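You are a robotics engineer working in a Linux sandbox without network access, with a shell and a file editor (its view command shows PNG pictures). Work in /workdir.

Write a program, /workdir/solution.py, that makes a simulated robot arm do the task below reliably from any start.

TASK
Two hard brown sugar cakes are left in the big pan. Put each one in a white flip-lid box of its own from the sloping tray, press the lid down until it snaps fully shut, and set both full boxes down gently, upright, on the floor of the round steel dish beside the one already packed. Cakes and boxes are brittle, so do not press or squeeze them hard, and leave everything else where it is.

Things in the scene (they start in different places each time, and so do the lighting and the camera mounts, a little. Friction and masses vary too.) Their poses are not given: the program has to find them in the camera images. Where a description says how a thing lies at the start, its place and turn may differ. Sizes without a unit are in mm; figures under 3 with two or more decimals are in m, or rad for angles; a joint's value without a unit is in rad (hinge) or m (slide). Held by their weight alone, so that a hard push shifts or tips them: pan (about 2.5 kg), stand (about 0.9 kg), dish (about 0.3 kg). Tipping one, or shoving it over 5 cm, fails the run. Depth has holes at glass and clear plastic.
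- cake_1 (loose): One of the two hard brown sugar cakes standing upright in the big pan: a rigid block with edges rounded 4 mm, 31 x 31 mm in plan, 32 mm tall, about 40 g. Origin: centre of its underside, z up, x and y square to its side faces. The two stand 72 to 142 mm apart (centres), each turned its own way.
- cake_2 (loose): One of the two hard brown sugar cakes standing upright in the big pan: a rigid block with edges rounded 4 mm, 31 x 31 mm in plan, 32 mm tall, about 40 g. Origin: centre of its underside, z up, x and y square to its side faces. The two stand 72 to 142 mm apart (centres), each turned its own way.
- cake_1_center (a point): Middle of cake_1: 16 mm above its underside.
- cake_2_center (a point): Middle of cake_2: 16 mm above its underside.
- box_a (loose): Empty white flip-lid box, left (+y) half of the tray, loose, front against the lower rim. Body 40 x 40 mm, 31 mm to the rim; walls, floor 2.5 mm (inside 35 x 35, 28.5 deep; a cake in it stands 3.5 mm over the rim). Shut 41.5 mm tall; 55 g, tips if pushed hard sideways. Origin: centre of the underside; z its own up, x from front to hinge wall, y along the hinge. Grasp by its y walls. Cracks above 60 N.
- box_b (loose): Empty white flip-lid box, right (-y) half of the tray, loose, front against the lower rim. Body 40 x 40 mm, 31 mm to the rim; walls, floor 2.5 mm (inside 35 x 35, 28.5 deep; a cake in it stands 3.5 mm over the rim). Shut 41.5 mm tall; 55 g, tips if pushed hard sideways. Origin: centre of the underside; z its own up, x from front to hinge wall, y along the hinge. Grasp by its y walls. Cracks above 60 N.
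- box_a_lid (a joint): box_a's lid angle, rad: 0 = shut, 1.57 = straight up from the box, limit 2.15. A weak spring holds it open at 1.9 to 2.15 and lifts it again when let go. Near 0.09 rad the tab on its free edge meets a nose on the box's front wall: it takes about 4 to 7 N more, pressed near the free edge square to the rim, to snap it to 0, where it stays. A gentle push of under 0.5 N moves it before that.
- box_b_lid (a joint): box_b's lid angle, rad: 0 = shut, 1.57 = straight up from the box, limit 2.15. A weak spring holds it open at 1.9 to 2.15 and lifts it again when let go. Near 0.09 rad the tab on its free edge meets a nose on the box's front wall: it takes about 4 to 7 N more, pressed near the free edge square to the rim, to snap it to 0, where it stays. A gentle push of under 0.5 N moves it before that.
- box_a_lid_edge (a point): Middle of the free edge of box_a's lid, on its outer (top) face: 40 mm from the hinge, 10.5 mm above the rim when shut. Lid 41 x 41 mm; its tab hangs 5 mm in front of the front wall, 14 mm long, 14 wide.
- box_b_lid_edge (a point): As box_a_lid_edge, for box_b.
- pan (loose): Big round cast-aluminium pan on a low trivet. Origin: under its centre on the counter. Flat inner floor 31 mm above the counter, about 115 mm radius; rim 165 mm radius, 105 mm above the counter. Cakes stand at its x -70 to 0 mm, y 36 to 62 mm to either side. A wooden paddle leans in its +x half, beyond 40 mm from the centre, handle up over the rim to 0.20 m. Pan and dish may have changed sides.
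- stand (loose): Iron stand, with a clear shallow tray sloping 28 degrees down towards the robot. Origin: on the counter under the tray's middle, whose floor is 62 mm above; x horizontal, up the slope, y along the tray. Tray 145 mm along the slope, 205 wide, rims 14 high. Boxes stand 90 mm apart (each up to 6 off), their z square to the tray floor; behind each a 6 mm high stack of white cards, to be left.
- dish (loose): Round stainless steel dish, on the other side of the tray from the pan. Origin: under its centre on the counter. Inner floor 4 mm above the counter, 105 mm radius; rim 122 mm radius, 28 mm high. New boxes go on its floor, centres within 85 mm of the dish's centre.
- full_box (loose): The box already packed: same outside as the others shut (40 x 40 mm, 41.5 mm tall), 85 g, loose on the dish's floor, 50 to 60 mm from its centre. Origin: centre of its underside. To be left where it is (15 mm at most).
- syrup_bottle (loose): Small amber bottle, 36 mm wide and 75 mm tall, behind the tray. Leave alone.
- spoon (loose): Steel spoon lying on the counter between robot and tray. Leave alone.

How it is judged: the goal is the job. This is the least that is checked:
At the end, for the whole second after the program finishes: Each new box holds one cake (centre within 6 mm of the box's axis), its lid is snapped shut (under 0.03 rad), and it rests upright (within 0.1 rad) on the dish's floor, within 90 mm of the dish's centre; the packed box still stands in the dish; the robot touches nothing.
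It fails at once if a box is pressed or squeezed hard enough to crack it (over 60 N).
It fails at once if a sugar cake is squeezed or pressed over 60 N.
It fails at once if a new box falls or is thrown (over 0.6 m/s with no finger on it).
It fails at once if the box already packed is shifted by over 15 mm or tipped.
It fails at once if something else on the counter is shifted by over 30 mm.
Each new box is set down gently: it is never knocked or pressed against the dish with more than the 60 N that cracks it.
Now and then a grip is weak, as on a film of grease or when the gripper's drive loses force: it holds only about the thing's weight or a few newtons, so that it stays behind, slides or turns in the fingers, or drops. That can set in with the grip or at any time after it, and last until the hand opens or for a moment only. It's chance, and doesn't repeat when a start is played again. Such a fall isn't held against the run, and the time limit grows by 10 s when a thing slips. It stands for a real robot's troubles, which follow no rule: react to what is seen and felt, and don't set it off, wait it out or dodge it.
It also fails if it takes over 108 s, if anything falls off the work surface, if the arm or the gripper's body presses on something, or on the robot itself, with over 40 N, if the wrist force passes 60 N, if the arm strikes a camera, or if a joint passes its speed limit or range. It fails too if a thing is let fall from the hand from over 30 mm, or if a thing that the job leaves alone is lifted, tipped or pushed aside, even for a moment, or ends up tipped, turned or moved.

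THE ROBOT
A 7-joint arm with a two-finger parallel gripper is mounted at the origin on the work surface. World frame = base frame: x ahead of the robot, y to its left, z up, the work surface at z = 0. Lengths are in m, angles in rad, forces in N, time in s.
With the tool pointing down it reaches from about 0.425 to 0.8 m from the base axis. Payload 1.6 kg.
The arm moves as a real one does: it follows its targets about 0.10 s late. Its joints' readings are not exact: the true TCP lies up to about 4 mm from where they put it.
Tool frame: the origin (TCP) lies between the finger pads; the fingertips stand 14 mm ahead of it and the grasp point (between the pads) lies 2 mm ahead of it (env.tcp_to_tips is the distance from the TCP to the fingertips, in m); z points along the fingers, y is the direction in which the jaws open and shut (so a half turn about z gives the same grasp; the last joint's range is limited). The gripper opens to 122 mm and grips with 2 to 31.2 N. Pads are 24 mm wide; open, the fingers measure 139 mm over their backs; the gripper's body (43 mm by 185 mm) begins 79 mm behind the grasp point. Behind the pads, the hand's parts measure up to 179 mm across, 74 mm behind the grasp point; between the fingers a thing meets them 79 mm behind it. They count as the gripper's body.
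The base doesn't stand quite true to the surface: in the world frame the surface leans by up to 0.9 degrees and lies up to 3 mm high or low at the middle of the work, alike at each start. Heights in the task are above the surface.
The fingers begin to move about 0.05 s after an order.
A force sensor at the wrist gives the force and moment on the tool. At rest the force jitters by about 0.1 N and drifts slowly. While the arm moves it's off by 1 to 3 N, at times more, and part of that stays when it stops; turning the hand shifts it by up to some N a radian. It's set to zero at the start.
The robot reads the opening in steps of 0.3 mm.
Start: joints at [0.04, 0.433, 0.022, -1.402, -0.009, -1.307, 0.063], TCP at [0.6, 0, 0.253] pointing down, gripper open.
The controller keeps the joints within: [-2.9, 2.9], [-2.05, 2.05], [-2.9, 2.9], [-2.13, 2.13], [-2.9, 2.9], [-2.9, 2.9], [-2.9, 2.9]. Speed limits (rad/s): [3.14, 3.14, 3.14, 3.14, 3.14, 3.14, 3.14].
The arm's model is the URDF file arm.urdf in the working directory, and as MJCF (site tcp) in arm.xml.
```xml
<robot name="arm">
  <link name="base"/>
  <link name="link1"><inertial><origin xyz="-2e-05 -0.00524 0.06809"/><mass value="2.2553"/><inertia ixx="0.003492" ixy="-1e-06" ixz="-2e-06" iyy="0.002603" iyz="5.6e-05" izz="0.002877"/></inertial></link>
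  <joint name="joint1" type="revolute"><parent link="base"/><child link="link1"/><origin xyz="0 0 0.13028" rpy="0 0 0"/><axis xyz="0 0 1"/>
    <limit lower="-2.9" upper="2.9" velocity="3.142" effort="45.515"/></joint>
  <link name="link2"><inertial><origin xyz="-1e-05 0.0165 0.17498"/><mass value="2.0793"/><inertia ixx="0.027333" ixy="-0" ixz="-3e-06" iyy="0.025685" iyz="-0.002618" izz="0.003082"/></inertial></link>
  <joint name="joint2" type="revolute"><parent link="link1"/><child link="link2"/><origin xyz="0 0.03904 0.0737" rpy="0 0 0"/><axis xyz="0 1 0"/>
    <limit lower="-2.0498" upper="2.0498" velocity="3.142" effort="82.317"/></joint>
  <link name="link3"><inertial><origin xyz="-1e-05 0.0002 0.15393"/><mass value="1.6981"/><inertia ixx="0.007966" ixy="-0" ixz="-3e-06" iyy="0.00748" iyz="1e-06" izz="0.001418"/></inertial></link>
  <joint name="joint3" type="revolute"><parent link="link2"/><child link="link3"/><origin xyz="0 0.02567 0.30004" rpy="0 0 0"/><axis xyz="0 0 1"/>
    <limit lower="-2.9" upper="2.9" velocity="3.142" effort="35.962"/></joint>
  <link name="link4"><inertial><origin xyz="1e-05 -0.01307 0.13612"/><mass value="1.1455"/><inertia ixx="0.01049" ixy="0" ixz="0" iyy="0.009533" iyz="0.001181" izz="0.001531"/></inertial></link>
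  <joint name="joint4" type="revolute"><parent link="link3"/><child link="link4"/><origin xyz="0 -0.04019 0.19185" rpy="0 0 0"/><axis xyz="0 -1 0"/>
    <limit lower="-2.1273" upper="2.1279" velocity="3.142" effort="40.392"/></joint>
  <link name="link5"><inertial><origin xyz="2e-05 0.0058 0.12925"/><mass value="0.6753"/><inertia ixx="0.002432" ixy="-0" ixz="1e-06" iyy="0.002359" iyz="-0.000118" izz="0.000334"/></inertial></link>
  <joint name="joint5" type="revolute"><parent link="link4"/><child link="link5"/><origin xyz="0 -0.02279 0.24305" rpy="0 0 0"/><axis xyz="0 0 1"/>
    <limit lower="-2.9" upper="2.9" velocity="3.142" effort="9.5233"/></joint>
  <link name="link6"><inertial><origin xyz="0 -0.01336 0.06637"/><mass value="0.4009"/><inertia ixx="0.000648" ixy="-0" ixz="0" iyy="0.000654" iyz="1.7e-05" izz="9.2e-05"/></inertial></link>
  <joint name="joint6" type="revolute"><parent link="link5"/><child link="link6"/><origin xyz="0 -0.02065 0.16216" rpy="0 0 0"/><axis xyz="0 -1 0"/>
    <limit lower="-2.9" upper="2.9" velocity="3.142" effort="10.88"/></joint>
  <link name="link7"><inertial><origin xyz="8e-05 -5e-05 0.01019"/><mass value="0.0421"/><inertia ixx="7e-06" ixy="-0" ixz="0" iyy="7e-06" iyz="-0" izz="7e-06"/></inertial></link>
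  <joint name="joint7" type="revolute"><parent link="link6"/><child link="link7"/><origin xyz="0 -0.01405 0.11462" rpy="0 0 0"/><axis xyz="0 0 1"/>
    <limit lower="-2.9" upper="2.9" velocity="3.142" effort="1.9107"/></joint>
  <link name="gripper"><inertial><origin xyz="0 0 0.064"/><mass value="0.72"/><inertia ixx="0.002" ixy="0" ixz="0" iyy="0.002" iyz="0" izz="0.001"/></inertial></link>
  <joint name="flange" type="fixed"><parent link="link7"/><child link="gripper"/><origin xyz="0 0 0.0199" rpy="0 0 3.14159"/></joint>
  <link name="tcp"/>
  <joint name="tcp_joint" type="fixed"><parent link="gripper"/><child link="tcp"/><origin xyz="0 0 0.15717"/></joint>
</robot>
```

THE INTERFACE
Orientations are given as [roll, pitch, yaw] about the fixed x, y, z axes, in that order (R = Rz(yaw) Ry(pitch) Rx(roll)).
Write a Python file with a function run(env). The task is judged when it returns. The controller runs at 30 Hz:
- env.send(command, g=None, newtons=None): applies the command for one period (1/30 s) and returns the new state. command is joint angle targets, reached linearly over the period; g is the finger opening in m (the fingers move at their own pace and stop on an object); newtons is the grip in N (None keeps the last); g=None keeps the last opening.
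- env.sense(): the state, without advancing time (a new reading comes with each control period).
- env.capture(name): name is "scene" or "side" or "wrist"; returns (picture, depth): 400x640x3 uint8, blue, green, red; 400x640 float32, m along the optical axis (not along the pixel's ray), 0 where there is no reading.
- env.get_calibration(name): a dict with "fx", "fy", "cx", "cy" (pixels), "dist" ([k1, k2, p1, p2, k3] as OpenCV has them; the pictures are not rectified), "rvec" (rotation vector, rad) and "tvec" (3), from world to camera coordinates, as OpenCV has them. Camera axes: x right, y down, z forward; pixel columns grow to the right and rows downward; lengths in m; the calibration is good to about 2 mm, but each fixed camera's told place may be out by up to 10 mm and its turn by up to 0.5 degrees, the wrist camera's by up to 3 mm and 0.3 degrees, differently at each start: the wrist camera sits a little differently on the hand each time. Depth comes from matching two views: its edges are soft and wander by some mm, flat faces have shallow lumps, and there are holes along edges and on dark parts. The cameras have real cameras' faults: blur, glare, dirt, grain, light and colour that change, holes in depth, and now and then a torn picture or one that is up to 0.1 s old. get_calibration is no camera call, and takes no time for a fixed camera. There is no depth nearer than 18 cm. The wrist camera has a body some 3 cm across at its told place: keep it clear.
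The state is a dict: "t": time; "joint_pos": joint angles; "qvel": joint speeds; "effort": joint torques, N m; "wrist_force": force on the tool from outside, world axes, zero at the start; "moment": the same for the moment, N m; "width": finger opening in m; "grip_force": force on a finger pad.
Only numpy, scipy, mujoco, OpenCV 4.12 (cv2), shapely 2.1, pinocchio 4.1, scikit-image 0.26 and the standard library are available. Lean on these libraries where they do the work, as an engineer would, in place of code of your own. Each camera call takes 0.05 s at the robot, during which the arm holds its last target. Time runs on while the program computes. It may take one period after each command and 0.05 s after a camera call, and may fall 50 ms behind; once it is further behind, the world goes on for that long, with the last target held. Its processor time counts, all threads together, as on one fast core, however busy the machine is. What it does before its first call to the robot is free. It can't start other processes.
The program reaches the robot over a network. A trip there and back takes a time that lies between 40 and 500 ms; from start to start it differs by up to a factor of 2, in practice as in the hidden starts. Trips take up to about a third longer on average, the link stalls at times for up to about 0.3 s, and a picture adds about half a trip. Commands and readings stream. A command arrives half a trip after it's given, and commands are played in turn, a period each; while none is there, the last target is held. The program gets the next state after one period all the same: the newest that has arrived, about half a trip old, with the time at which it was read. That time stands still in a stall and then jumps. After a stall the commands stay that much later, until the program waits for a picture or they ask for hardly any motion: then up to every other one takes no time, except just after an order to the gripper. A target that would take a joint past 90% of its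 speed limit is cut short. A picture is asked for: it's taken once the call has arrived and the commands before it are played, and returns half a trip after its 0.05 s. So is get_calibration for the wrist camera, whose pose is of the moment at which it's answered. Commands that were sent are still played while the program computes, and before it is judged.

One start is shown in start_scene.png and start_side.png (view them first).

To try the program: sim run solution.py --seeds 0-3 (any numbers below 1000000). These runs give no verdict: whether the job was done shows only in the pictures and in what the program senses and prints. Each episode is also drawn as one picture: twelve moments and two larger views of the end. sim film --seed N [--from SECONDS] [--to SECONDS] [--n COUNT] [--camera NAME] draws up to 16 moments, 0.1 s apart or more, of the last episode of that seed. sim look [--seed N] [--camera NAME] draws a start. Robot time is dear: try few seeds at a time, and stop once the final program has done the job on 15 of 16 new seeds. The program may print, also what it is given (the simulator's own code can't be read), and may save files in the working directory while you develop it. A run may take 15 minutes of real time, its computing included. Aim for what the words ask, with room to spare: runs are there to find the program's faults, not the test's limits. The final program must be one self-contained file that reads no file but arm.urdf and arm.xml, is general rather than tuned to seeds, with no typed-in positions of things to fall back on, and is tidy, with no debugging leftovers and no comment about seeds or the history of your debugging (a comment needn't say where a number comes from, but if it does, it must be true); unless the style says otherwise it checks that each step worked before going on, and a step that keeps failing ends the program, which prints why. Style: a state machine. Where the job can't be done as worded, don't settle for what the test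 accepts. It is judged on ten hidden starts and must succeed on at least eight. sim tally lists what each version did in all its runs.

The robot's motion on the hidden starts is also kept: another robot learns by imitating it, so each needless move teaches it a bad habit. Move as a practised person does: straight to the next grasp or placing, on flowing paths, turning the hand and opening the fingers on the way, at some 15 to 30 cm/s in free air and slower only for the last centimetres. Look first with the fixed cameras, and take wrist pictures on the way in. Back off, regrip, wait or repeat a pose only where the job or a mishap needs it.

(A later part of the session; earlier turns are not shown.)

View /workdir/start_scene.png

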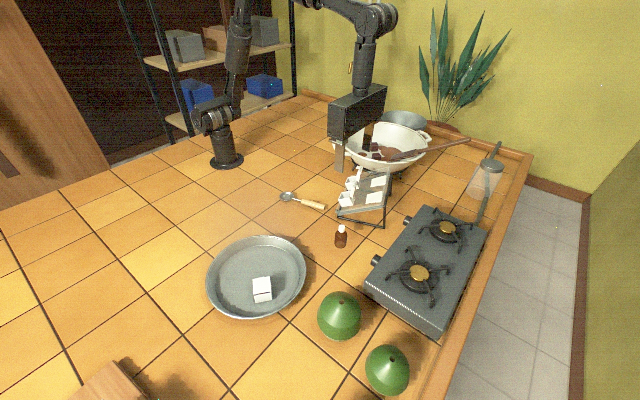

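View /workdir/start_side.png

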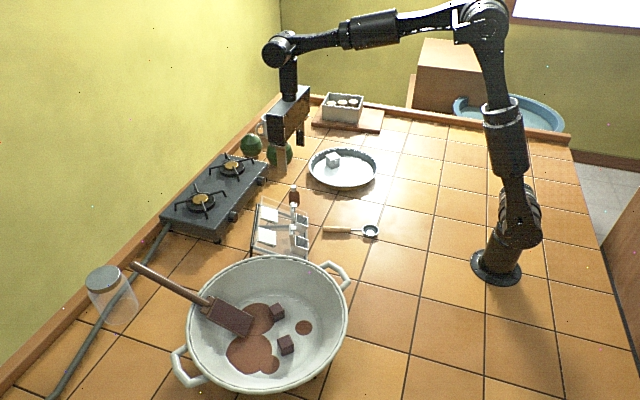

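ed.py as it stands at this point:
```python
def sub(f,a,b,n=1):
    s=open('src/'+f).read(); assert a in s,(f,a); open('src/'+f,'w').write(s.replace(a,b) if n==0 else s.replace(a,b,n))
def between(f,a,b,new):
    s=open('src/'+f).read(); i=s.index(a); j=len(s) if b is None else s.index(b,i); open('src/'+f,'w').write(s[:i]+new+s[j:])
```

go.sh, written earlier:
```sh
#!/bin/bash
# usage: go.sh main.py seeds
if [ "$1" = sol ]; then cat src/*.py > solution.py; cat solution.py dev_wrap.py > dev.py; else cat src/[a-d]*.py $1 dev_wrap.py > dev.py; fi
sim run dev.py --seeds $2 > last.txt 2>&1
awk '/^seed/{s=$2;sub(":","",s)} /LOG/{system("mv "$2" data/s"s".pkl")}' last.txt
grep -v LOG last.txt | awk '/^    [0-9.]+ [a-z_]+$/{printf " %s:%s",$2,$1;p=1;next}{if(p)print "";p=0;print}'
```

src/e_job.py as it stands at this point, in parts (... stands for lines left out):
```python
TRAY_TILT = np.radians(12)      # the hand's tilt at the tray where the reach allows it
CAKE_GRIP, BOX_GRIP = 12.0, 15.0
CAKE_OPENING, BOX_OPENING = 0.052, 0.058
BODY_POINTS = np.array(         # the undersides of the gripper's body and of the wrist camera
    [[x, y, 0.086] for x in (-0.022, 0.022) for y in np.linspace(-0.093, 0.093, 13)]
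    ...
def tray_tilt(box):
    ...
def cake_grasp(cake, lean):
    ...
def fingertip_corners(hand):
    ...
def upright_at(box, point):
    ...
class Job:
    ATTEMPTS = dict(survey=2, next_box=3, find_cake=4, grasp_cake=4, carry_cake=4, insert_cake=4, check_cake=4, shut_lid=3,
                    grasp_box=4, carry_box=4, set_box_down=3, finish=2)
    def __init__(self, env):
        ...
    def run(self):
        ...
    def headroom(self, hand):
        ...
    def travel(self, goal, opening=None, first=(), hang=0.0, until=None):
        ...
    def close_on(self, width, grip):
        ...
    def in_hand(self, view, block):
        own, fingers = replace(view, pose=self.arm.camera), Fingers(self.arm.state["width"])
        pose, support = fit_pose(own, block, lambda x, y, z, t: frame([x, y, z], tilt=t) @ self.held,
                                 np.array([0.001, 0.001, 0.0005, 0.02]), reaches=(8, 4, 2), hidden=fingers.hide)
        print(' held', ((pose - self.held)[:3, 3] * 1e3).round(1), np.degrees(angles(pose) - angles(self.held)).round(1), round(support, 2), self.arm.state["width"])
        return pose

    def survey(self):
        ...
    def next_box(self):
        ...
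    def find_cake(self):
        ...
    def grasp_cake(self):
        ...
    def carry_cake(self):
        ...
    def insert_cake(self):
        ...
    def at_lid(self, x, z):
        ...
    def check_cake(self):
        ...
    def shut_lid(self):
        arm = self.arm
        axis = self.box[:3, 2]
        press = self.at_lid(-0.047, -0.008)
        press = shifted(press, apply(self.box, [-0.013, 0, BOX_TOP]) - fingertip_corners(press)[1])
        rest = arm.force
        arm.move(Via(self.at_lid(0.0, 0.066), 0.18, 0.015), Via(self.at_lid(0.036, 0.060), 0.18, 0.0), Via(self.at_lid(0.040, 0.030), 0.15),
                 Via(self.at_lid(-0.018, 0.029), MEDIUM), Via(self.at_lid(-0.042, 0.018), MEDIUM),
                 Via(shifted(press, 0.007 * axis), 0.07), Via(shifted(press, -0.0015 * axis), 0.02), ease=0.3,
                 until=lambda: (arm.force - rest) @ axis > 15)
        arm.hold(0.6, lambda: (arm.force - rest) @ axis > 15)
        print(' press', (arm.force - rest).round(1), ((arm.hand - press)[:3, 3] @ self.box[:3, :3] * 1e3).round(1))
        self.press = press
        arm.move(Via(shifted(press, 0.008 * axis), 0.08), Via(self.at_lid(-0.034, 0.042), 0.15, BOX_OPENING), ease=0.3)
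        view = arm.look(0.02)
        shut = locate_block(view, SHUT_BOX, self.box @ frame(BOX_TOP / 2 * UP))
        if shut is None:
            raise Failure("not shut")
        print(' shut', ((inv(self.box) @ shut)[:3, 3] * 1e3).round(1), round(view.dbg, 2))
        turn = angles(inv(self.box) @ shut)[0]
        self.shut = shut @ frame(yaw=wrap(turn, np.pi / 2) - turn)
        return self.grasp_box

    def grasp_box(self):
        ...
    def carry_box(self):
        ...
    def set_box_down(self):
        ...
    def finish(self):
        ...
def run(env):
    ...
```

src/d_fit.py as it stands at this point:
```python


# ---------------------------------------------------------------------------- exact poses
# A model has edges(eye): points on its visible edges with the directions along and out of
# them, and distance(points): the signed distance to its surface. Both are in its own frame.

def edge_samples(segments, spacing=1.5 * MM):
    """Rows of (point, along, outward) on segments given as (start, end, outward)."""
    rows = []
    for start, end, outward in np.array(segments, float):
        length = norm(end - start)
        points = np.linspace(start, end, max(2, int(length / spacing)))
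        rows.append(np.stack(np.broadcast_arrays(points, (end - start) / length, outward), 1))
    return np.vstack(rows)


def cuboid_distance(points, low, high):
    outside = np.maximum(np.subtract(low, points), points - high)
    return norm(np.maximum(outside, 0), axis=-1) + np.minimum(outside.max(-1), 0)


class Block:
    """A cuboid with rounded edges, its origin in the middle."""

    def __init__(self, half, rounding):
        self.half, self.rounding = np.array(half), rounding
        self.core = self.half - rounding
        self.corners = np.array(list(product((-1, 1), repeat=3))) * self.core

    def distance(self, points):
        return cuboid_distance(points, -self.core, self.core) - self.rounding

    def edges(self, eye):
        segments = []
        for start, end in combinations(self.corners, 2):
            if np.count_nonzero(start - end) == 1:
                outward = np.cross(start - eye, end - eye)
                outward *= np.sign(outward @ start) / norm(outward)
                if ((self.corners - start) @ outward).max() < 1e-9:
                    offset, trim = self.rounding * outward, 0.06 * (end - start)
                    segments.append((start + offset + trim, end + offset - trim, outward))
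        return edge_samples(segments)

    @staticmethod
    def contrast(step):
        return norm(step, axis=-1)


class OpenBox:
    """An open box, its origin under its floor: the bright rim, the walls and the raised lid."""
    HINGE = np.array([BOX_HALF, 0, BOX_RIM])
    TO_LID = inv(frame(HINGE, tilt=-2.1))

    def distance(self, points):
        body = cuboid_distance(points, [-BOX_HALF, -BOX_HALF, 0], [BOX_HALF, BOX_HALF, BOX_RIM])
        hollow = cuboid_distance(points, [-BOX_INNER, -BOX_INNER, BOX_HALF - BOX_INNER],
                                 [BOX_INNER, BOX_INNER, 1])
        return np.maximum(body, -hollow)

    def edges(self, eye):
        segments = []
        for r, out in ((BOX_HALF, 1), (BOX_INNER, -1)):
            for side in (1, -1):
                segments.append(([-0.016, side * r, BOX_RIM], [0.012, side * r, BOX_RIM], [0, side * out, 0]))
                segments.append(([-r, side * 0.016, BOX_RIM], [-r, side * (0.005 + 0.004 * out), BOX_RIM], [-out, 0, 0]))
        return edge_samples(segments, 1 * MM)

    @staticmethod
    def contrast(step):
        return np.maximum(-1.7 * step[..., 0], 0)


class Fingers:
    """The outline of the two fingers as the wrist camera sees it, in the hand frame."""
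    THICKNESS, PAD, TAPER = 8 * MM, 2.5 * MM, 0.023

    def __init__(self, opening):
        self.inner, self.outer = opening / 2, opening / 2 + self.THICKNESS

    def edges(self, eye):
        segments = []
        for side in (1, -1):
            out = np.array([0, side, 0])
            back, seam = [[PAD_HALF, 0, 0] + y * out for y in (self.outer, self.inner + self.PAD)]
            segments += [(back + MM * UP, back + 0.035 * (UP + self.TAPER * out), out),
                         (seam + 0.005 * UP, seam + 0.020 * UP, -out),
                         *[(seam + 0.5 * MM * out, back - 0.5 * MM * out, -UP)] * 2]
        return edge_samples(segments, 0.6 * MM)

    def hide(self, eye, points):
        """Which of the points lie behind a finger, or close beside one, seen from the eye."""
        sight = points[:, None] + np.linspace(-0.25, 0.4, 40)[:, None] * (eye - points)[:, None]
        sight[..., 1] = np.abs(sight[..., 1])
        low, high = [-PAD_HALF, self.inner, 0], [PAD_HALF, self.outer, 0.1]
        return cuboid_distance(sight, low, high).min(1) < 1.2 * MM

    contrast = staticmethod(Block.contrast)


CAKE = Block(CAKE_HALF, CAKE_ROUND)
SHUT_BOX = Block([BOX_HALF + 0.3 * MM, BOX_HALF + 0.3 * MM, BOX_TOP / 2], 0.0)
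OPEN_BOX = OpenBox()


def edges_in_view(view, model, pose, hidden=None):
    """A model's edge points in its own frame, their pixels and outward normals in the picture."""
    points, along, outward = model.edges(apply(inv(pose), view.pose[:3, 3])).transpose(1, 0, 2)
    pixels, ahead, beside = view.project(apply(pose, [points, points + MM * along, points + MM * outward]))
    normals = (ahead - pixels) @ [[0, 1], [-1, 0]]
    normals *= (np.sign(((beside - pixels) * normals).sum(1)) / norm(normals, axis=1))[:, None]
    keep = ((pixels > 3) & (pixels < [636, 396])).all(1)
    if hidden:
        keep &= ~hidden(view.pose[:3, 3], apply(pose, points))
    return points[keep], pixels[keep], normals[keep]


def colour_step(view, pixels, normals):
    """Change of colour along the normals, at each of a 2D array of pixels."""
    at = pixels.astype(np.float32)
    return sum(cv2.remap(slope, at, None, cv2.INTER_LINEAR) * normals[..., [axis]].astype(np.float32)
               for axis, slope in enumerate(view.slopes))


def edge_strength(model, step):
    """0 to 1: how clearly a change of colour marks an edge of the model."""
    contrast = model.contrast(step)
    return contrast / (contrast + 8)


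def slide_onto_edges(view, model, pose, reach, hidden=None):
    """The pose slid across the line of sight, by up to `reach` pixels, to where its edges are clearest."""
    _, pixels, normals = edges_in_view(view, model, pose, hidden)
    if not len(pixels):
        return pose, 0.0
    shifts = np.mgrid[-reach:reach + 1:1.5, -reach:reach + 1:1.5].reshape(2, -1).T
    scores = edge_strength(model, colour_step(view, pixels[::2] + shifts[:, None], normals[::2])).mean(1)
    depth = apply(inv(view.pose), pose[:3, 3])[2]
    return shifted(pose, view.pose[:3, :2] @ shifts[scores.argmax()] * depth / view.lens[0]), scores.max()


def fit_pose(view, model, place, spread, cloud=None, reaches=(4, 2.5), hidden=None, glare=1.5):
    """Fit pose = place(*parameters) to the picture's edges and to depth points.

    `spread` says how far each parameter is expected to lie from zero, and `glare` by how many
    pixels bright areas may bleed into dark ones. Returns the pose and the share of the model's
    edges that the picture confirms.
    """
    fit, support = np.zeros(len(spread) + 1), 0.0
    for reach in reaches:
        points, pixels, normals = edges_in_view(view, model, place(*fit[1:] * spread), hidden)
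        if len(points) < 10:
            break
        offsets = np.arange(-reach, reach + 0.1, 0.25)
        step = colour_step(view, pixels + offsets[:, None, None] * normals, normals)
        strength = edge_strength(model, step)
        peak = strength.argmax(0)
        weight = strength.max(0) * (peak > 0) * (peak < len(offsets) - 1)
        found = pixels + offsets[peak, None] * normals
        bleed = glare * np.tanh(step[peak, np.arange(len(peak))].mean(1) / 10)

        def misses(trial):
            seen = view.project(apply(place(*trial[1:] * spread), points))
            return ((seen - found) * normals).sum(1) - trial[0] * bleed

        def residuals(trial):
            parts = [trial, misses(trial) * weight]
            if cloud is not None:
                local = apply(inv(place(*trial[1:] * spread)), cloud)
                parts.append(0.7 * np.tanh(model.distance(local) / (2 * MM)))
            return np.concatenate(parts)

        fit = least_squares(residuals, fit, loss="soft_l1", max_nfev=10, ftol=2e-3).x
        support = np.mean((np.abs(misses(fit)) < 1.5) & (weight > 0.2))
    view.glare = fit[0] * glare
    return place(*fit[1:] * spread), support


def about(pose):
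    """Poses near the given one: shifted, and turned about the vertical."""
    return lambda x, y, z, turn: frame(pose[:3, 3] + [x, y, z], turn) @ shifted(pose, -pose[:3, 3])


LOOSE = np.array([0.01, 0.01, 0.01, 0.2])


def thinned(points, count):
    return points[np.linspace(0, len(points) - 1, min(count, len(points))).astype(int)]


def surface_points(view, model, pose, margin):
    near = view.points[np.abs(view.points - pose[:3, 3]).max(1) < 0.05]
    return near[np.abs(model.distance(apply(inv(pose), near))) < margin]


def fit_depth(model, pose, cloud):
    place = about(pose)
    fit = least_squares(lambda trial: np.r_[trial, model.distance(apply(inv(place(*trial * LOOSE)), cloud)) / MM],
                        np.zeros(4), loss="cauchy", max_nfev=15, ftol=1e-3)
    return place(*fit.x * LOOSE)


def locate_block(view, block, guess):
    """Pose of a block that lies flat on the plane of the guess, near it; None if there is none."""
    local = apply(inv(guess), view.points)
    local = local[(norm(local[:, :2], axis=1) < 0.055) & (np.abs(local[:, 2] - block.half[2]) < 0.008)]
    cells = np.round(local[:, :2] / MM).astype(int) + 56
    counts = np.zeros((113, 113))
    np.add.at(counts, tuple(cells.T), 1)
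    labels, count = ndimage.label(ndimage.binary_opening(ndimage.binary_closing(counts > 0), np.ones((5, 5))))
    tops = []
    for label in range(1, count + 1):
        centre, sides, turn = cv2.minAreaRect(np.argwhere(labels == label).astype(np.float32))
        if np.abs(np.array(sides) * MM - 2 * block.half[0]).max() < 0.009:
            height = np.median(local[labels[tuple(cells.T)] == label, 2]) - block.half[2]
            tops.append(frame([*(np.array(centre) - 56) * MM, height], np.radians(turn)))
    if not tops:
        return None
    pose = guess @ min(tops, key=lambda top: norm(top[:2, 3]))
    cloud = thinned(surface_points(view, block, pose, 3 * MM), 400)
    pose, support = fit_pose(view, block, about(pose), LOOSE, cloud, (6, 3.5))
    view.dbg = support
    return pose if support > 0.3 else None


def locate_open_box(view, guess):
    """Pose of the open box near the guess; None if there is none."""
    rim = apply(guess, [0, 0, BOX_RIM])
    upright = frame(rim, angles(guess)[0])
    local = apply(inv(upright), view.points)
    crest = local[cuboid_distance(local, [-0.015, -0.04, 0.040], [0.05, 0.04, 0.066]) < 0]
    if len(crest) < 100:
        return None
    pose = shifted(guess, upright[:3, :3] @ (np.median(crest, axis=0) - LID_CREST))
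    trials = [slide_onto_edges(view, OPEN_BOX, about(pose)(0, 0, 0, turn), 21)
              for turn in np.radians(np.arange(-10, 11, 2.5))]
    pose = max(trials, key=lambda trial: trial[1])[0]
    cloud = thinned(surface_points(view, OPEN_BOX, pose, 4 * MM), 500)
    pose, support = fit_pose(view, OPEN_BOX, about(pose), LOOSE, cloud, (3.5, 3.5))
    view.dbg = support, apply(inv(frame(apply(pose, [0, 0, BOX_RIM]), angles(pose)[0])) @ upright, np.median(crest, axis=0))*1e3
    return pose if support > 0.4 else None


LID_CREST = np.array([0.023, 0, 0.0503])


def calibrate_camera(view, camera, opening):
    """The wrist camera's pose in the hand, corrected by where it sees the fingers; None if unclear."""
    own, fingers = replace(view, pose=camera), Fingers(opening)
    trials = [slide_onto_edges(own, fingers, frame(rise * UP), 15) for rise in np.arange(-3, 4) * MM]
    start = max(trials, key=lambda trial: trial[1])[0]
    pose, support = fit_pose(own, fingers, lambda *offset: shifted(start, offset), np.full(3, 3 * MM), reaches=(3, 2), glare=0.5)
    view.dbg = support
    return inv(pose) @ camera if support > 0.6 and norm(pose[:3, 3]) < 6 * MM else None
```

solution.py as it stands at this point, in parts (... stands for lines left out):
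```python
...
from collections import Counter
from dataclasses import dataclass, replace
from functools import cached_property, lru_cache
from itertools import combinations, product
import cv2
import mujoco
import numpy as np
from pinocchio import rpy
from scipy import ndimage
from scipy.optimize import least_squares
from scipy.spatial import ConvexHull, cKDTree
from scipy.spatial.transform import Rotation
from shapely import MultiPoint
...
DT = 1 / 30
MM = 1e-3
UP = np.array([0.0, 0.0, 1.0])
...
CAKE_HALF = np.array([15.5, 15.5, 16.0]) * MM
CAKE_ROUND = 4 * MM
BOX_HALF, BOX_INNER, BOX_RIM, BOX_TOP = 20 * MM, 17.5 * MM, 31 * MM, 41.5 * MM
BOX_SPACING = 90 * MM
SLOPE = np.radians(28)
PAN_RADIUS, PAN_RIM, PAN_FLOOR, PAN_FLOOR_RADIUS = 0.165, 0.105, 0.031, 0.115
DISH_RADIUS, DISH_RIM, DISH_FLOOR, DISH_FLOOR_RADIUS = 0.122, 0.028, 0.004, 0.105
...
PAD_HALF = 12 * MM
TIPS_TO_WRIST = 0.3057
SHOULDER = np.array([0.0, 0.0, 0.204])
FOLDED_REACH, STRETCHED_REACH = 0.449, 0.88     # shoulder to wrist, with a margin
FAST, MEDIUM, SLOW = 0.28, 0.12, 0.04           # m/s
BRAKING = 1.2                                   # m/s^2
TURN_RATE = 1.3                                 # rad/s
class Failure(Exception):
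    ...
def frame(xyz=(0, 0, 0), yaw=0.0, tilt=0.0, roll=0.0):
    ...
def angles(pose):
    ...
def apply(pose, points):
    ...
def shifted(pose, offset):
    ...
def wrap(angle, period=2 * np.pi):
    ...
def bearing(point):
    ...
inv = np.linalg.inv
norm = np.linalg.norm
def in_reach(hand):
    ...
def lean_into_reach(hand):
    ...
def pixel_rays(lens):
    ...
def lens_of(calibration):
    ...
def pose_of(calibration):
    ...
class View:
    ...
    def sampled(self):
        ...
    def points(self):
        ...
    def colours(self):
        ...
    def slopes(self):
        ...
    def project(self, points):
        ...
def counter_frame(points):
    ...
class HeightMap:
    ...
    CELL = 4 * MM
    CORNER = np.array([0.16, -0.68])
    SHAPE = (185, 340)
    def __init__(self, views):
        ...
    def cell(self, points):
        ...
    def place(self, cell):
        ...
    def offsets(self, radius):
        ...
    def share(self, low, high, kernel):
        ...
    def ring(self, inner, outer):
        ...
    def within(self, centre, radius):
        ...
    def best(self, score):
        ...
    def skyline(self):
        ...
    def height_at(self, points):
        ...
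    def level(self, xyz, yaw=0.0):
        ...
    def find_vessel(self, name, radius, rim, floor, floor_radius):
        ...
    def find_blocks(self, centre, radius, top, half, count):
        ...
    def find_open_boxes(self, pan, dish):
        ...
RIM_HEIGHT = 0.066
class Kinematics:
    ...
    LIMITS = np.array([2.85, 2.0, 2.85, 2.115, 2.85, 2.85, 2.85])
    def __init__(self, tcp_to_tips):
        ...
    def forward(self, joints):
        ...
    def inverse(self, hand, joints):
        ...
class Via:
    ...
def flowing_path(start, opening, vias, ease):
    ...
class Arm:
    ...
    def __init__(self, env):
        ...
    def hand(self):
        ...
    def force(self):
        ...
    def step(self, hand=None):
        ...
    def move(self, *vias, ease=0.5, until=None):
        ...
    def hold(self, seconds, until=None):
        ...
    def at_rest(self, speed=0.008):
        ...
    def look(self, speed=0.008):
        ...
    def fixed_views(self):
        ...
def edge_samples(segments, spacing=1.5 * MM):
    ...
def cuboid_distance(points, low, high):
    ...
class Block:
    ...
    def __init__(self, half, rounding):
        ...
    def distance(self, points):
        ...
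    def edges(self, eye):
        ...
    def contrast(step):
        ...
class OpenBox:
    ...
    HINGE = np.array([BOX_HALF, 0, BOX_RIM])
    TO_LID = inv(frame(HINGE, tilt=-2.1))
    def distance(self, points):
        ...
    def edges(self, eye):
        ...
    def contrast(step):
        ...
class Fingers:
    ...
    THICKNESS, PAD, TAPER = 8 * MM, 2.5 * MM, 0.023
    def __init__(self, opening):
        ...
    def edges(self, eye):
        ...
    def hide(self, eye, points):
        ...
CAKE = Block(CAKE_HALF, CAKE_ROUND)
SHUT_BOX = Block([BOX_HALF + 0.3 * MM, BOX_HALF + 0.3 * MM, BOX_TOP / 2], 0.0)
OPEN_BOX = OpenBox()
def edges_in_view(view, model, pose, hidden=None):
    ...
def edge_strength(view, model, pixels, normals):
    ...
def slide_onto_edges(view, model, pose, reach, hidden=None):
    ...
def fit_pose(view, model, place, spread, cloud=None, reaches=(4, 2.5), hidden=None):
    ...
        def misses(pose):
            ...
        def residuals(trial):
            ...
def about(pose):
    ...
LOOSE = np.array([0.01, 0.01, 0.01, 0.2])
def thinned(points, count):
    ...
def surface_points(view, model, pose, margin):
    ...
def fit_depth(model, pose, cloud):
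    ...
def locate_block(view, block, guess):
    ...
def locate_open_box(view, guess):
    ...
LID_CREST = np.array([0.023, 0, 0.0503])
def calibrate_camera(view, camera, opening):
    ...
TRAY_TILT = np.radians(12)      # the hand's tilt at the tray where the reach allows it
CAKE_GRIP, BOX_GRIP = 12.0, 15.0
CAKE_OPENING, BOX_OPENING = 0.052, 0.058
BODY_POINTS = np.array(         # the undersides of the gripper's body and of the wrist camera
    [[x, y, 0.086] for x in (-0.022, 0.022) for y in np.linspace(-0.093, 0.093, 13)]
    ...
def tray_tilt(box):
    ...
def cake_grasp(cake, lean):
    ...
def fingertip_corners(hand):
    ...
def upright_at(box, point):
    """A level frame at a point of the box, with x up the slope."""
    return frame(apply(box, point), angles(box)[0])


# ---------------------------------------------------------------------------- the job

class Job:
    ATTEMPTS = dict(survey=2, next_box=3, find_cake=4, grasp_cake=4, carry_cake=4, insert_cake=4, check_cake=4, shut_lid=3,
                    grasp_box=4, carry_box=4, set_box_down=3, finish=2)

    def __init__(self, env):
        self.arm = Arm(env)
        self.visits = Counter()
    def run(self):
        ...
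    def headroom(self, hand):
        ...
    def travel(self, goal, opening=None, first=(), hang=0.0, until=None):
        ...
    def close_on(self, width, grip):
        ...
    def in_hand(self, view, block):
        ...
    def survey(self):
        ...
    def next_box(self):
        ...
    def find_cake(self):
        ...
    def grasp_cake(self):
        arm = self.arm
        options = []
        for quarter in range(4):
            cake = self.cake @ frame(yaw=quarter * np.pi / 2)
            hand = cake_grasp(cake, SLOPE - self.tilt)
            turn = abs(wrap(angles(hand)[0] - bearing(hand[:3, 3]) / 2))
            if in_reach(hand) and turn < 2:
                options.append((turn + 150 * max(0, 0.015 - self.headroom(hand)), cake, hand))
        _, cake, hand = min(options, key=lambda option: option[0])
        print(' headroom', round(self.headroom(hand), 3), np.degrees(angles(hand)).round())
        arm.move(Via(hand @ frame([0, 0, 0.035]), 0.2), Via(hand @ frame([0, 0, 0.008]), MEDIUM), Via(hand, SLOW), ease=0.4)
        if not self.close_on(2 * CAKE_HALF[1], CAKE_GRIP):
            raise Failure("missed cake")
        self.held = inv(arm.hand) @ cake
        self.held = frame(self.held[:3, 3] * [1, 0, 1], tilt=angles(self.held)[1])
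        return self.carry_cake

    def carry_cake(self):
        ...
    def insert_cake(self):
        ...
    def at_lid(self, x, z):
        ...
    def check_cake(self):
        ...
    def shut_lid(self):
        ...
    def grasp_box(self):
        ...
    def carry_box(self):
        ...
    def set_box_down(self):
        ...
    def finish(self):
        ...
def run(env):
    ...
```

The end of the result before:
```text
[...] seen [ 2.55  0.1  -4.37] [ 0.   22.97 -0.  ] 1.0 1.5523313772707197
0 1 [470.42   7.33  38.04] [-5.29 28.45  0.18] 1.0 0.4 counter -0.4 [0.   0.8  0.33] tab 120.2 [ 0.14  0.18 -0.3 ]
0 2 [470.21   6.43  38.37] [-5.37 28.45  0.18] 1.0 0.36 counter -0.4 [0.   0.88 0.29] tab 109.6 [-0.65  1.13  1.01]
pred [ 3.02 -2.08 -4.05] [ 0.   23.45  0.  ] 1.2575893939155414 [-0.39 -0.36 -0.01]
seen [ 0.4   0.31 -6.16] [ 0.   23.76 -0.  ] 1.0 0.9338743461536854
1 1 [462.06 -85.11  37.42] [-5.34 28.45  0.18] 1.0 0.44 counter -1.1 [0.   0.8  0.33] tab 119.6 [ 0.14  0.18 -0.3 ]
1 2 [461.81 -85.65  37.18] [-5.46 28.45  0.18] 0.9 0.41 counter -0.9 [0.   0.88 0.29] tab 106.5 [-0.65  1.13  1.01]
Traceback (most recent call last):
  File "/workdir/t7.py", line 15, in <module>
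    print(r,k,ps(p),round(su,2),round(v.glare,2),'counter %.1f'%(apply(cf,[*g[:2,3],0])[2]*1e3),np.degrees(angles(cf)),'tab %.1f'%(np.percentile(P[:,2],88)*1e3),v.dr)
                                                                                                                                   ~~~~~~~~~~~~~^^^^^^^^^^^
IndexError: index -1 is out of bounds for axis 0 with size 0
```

```bash
cd /workdir; cat >> u.py <<'E'
def N(D,name): return [n for n in D['notes'] if n[0]==name]
def pic(D,n):
    v=[v for v in D['V'][n[2]:] if v.name=='wrist'][0]; v.pose=v.hand@D['notes'][-1][4]; v.__dict__.pop('points',0); return v
E
cat > t8.py <<'E'
exec(open('u.py').read())
ims=[]
for s in (0,1):
  D=load(s)
  for nm,B in(('carry_cake',CAKE),('carry_box',SHUT_BOX)):
   for n in N(D,nm):
    v=pic(D,n);o=replace(v,pose=n[4]);held=n[3]['held']
    p,su=fit_pose(o,B,lambda x,y,z,t:frame([x,y,z],tilt=t)@held,np.array([.002,.0005,.0003,.02]),reaches=(12,4,3),hidden=Fingers(v.st['width']).hide);print(ps(held),'seen',ps(p),su,o.glare)
    ims.append(overlay(o,[(B,p)],240,2))
  for n in N(D,'shut_lid'):
    v=pic(D,n);b=n[3]['box'];p=locate_block(v,SHUT_BOX,b@frame(BOX_TOP/2*UP));print(ps(inv(b)@p),v.glare);l=apply(inv(b),v.points);print(np.median(l[(abs(l[:,:2])<.015).all(1),2]));ims.append(overlay(v,[(SHUT_BOX,p)],240,2))
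tile(ims[:6],3,'a.png')
E
python t8.py
```

View /workdir/pics/a.png

```text
[ 2.59  0.   -5.75] [ 0.   15.96  0.  ] seen [-1.02  0.48 -5.46] [ 0.   16.56 -0.  ] 0.6388888888888888 0.031019390458301432
[ 3.48 -0.   -5.27] [ 0.   22.85  0.  ] seen [ 2.14  0.24 -5.28] [ 0.   22.99 -0.  ] 1.0 1.0915164834504822
[ 3.39 -0.   -4.95] [ 0.   23.45  0.  ] seen [ 0.73  0.26 -5.81] [ 0.   23.75 -0.  ] 1.0 1.1848811580653917
[2.35 0.   7.38] [ 0.   22.84  0.  ] seen [2.49 0.19 7.24] [ 0.  22.8 -0. ] 0.9 1.195472558824992
[2.67 0.   7.59] [ 0.   23.45  0.  ] seen [2.56 0.36 7.51] [ 0.   23.37 -0.  ] 0.98 0.95450158642769
[-1.15 -0.26 20.13] [90.58  0.32  0.  ] -0.8745631895287587
0.04103057994498274
[-0.85 -0.43 20.27] [90.14  0.08  0.  ] -0.8282206591096237
0.04120667799850282
```

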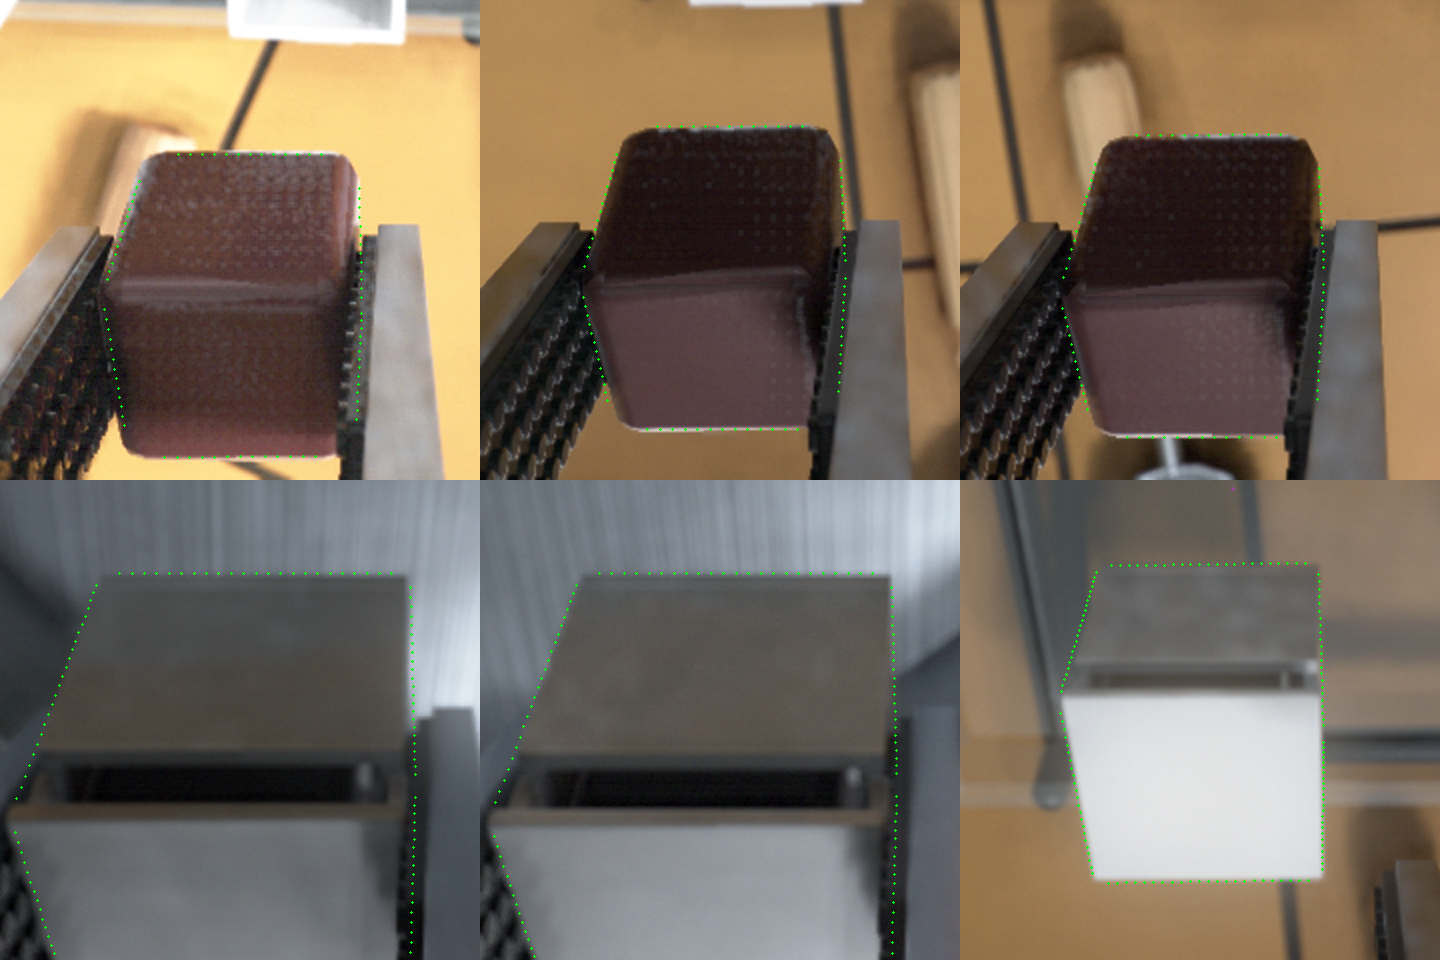

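```bash
cd /workdir; python - <<'E'
from ed import *
sub('e_job.py','np.array([0.001, 0.001, 0.0005, 0.02]), reaches=(8, 4, 2)','np.array([0.002, 0.0005, 0.0003, 0.02]), reaches=(12, 4, 3)')
sub('e_job.py','''Via(shifted(press, -0.0015 * axis), 0.02), ease=0.3,
                 until=lambda: (arm.force - rest) @ axis > 15)
        arm.hold(0.6, lambda: (arm.force - rest) @ axis > 15)''','''Via(shifted(press, -0.001 * axis), 0.025),
                 Via(shifted(press, -0.008 * axis), 0.008), ease=0.3,
                 until=lambda: (arm.force - rest) @ axis > 9.5)''')
sub('d_fit.py','BOX_HALF + 0.3 * MM, BOX_HALF + 0.3 * MM','BOX_HALF, BOX_HALF')
E
./go.sh sol 2-9
```

```text
seed 2: ran (8.41 s, 0.48 s of it while the program computed)
  peaks (forces smoothed over 0.04 s; joint_speed as a share of its limit): {'wrist_N': 2.42, 'joint_speed': 0.24}
  printed:
 survey:0.2 next_box:1.1 find_cake:1.1
     cam [ 2.9 -0.7  0. ] 0.99
 grasp_cake:3.3
     headroom 0.042 [ 67. -30.  -1.]
 carry_cake:5.3
    Stopped: cake lost
    END t=6.3
seed 3: ran (47.05 s, 0.66 s of it while the program computed)
  peaks (forces smoothed over 0.04 s; joint_speed as a share of its limit): {'wrist_N': 17.74, 'joint_speed': 0.25}
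  printed:
 survey:0.1 next_box:1.0 find_cake:1.0
     cam [ 0.3 -0.9 -2.2] 1.0
 grasp_cake:4.2
     headroom 0.028 [ -2. -21.  -0.]
 carry_cake:5.7
     box [ 0.8 -0.3 -0.8] (np.float64(0.8441558441558441), array([24.01440132,  0.11569578, 50.02901167]))
     held [-0.2  0.4  0. ] [ 0.   0.2 -0. ] 0.98 0.031061000000000002
 insert_cake:9.1
     insert [-0.3 -0.4 -0.1] [-2.6  0.1  0. ]
 check_cake:11.0
     top 497 [33.1 33.9 34.5]
 shut_lid:12.1
     press [-4.4  0.5 11. ] [-1.1 -0.4 -1.2]
     shut [-0.3 -0.2 20.4] 0.97
 grasp_box:16.2 carry_box:17.5
     held [-0.4  0.3 -0. ] [ 0.   0.4 -0. ] 0.94 0.040833
     floor 19214 [-3.3 -2.4 -1.5]
 set_box_down:20.1
     down [-0.5 -0.3  3.4] [ 0.2 -0.1 -0. ]
 next_box:21.7 find_cake:21.7
     cam [-0.2 -0.  -0.5] 0.86
 grasp_cake:26.5
     headroom 0.014 [ 35. -23.  -1.]
 carry_cake:28.0
     box [ 3.1  1.9 -1. ] (np.float64(0.8441558441558441), array([24.19885903,  0.05573897, 49.99377817]))
     held [-0.9  0.2 -0. ] [ 0.   0.3 -0. ] 1.0 0.031061000000000002
 insert_cake:31.2
     insert [-0.1 -0.3 -0.1] [-2.5 -0.3 -0.1]
 check_cake:33.1
     top 500 [33.3 34.  34.7]
 shut_lid:34.3
     press [-4.1  0.1  9.1] [-1.   0.6 -0.7]
     shut [-0.7 -0.  20.2] 0.96
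 grasp_box:38.2 carry_box:39.5
     held [-0.3 -0.   0. ] [ 0.  -0.1 -0. ] 0.94 0.040833
     floor 19049 [-3.9 -3.  -2.1]
 set_box_down:42.2
     down [0.4 0.6 4.1] [ 0.3 -0.3  0.1]
 next_box:43.8 finish:43.8
    END t=45.1
seed 4: ran (49.02 s, 0.53 s of it while the program computed)
  peaks (forces smoothed over 0.04 s; joint_speed as a share of its limit): {'wrist_N': 23.77, 'joint_speed': 0.26}
  printed:
 survey:0.1 next_box:1.1 find_cake:1.1
     cam [-0.1 -1.1  1.6] 1.0
 grasp_cake:4.3
     headroom 0.025 [ 10. -16.   0.]
 carry_cake:5.9
     box [-0.5  1.7  0.5] (np.float64(0.8441558441558441), array([23.41981665, -0.1290882 , 49.99490912]))
     held [-0.3  0.4  0. ] [ 0.   0.5 -0. ] 0.93 0.031061000000000002
 insert_cake:9.2
     insert [-0.3  0.8 -0.2] [-1.4  0.   0.2]
 check_cake:11.2
     top 506 [33.1 33.9 34.6]
 shut_lid:12.3
     press [-4.2 -0.3  8.8] [-1.  -0.8 -1.4]
     shut [-1.2 -0.2 20.3] 0.98
 grasp_box:16.4 carry_box:17.7
     held [ 0.2 -0.1  0. ] [ 0.   0.1 -0. ] 1.0 0.040833
     floor 22149 [-3.5 -2.6 -1.7]
 set_box_down:20.6
     down [0.4 1.2 3.5] [ 0.1 -0.4 -0.6]
 next_box:22.2 find_cake:22.2
     cam [-0.2 -0.  -0.5] 0.91
 grasp_cake:27.0
     headroom 0.019 [ 29. -16.  -0.]
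 carry_cake:28.6
     box [-2.3  4.7 -0.3] (np.float64(0.8376623376623377), array([ 2.39823128e+01, -2.54174130e-02,  4.98770326e+01]))
     held [-1.3  0.1 -0. ] [ 0.  -0.3 -0. ] 0.89 0.031061000000000002
 insert_cake:31.9
     insert [ 0.1 -0.2  0.4] [-2.  -0.4 -0.3]
 check_cake:33.8
     top 518 [33.1 33.9 34.6]
 shut_lid:35.3
     press [-4.3 -0.3  8.7] [-1.   0.3 -1.2]
     shut [-0.9 -0.1 20.2] 0.97
 grasp_box:39.5 carry_box:40.9
     held [ 0.1 -0.1 -0. ] [ 0.   0.2 -0. ] 1.0 0.040833
     floor 25197 [-3.6 -2.7 -1.7]
 set_box_down:43.8
     down [-0.9  0.2  3.9] [ 0.1 -0.1 -0.5]
 next_box:45.5 finish:45.5
    END t=46.9
seed 5: ran (47.8 s, 0.69 s of it while the program computed)
  peaks (forces smoothed over 0.04 s; joint_speed as a share of its limit): {'wrist_N': 16.97, 'joint_speed': 0.21}
  printed:
 survey:0.1 next_box:1.2 find_cake:1.2
     cam [-1.9 -0.3 -0. ] 0.87
 grasp_cake:4.4
     headroom 0.019 [-16. -15.   0.]
 carry_cake:6.0
     box [-1.5 -3.5  0.5] (np.float64(0.9025974025974026), array([23.35009097, -0.22556297, 49.93494141]))
     held [-0.7  0.1 -0. ] [ 0.   0.1 -0. ] 1.0 0.031061000000000002
 insert_cake:9.2
     insert [-0.1  0.1  0.5] [-0.6  0.1  0.6]
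 check_cake:11.2
     top 522 [33.3 33.9 34.6]
 shut_lid:12.3
     press [-4.6 -0.5  8.4] [-0.5  0.2 -1. ]
     shut [-0.8 -0.2 20.2] 0.94
 grasp_box:16.2 carry_box:17.5
     held [-1.5  0.7  0. ] [ 0.   0.1 -0. ] 0.7 0.040833
     floor 24536 [-2.4 -1.5 -0.6]
 set_box_down:20.6
     down [0.1 0.6 3.6] [0.4 0.2 0.3]
 next_box:22.2 find_cake:22.2
     cam [0.  0.1 0.2] 1.0
 grasp_cake:26.9
     headroom 0.029 [ -7. -15.   0.]
 carry_cake:28.5
     box [-0.8 -3.6  0.9] (np.float64(0.8896103896103896), array([23.85503087, -0.26731732, 49.94799644]))
     held [-0.6  0.1 -0. ] [ 0.  -0.3 -0. ] 1.0 0.031061000000000002
 insert_cake:31.4
     insert [0.6 0.4 0. ] [-0.5 -0.   0.3]
 check_cake:33.4
     top 530 [32.2 32.9 33.6]
 shut_lid:34.5
     press [-5.  -0.6  9.6] [-0.6 -0.6 -1.3]
     shut [-1.4  0.5 19.6] 0.96
 grasp_box:38.6 carry_box:40.0
     held [ 0.4  0.3 -0. ] [ 0.  0. -0.] 0.72 0.040833
     floor 19074 [-1.9 -1.  -0.1]
 set_box_down:42.6
     down [ 0.1 -0.1  3.4] [ 0.2  0.1 -1.3]
 next_box:44.4 finish:44.4
    END t=45.7
seed 6: ran (12.57 s, 0.57 s of it while the program computed)
  peaks (forces smoothed over 0.04 s; joint_speed as a share of its limit): {'wrist_N': 3.45, 'joint_speed': 0.23}
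  printed:
 survey:0.1 next_box:0.9 find_cake:0.9
     cam [ 0.8 -0.2 -3. ] 0.87
 grasp_cake:4.5
     headroom 0.02 [  4. -15.  -0.]
 carry_cake:6.2
     box [ 4.4 -3.7  1.8] (np.float64(0.6168831168831169), array([ 1.99783697e+01, -1.96877158e-02,  4.83506950e+01]))
     held [-1.3  0.2 -0.1] [ 0.  -0.1 -0. ] 0.95 0.031061000000000002
 insert_cake:9.1
     insert [-4.4  0.8  7.6] [-10.3   0.1  12.7]
    Stopped: blocked
    END t=10.5
seed 7: ran (11.76 s, 0.49 s of it while the program computed)
  peaks (forces smoothed over 0.04 s; joint_speed as a share of its limit): {'wrist_N': 10.65, 'joint_speed': 0.29}
  printed:
 survey:0.1 next_box:1.1 find_cake:1.1
     cam [ 0.6 -1.9 -1.6] 0.94
 grasp_cake:3.6
     headroom 0.074 [-57. -16.   0.]
 carry_cake:5.5
     box [-3.6 -3.2 -2. ] (np.float64(0.7922077922077922), array([24.40087491,  0.4954831 , 49.97286378]))
     held [-0.2  0.5  0. ] [ 0.   0.4 -0. ] 1.0 0.031061000000000002
 insert_cake:8.2
     insert [-3.4 -0.   8.6] [-9.1 -1.7 11.7]
    Stopped: blocked
    END t=9.7
seed 8: ran (49.56 s, 0.65 s of it while the program computed)
  peaks (forces smoothed over 0.04 s; joint_speed as a share of its limit): {'wrist_N': 20.68, 'joint_speed': 0.34}
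  printed:
 survey:0.2 next_box:1.3 find_cake:1.3
     cam [ 1.4 -2.3 -1.4] 0.93
 grasp_cake:3.9
     headroom 0.062 [ 27. -19.  -1.]
 carry_cake:5.5
     box [-3.6  6.2 -0.4] (np.float64(0.6688311688311688), array([23.5574165 ,  0.4079324 , 49.96220377]))
     held [-0.6  0.1  0. ] [ 0.   0.1 -0. ] 0.95 0.031061000000000002
 insert_cake:9.0
     insert [-0.  -0.4 -0.6] [-2.4  0.6  0.3]
 check_cake:10.9
     top 510 [33.1 34.  34.7]
 shut_lid:12.3
     press [-3.   1.6  9. ] [-1.8  0.1 -1.2]
     shut [-0.5  0.3 20.3] 0.94
 grasp_box:16.3 carry_box:17.8
     held [-0.5 -0.   0. ] [ 0.   0.6 -0. ] 1.0 0.040833
     floor 18228 [-3.5 -2.7 -1.8]
 set_box_down:20.8
     down [-0.6  0.6  3.2] [ 0.4 -0.   0.4]
 next_box:22.5 find_cake:22.5
     cam [-0.7  0.2 -1.1] 1.0
 grasp_cake:27.3
     headroom 0.022 [-15. -19.  -0.]
 carry_cake:29.0
     box [-1.5  9.3 -1.3] (np.float64(0.6948051948051948), array([23.52537994,  0.57990088, 49.82629161]))
     held [-0.4  0.3  0. ] [ 0.   0.3 -0. ] 0.95 0.031061000000000002
 insert_cake:32.4
     insert [-0.1  0.1 -0. ] [-2.6  0.2  0. ]
 check_cake:34.4
     top 511 [33.5 34.2 34.9]
 shut_lid:35.6
     press [-3.8  2.3 11. ] [-1.6  1.1 -0.3]
     shut [-0.6  0.9 20.5] 0.94
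 grasp_box:39.5 carry_box:41.0
     held [-0.3 -0.1  0. ] [ 0.   0.3 -0. ] 1.0 0.040833
     floor 20689 [-4.1 -3.3 -2.2]
 set_box_down:44.1
     down [-0.6  0.3  3.2] [-0.  -0.4  0.1]
 next_box:45.8 finish:45.8
    END t=47.4
seed 9: ran (10.97 s, 0.49 s of it while the program computed)
  peaks (forces smoothed over 0.04 s; joint_speed as a share of its limit): {'wrist_N': 11.86, 'joint_speed': 0.25}
  printed:
 survey:0.1 next_box:0.9 find_cake:0.9
     cam [ 0.3  0.2 -1.8] 0.94
 grasp_cake:3.3
     headroom 0.024 [ -2. -16.   0.]
 carry_cake:4.8
     box [ 0.9 -3.6  0.3] (np.float64(0.8441558441558441), array([23.53897243, -0.84550806, 50.02080703]))
     held [-1.  0.  0.] [ 0.   0.4 -0. ] 1.0 0.031061000000000002
 insert_cake:7.7
     insert [-5.3 -0.   7.9] [-9.8 -1.5 12.5]
    Stopped: blocked
    END t=9.1
seed 2 drawn, picture: /workdir/pics/film_31_2.png
seed 3 drawn, picture: /workdir/pics/film_31_3.png
seed 4 drawn, picture: /workdir/pics/film_31_4.png
seed 5 drawn, picture: /workdir/pics/film_31_5.png
seed 6 drawn, picture: /workdir/pics/film_31_6.png
seed 7 drawn, picture: /workdir/pics/film_31_7.png
seed 8 drawn, picture: /workdir/pics/film_31_8.png
seed 9 drawn, picture: /workdir/pics/film_31_9.png
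8 run
```

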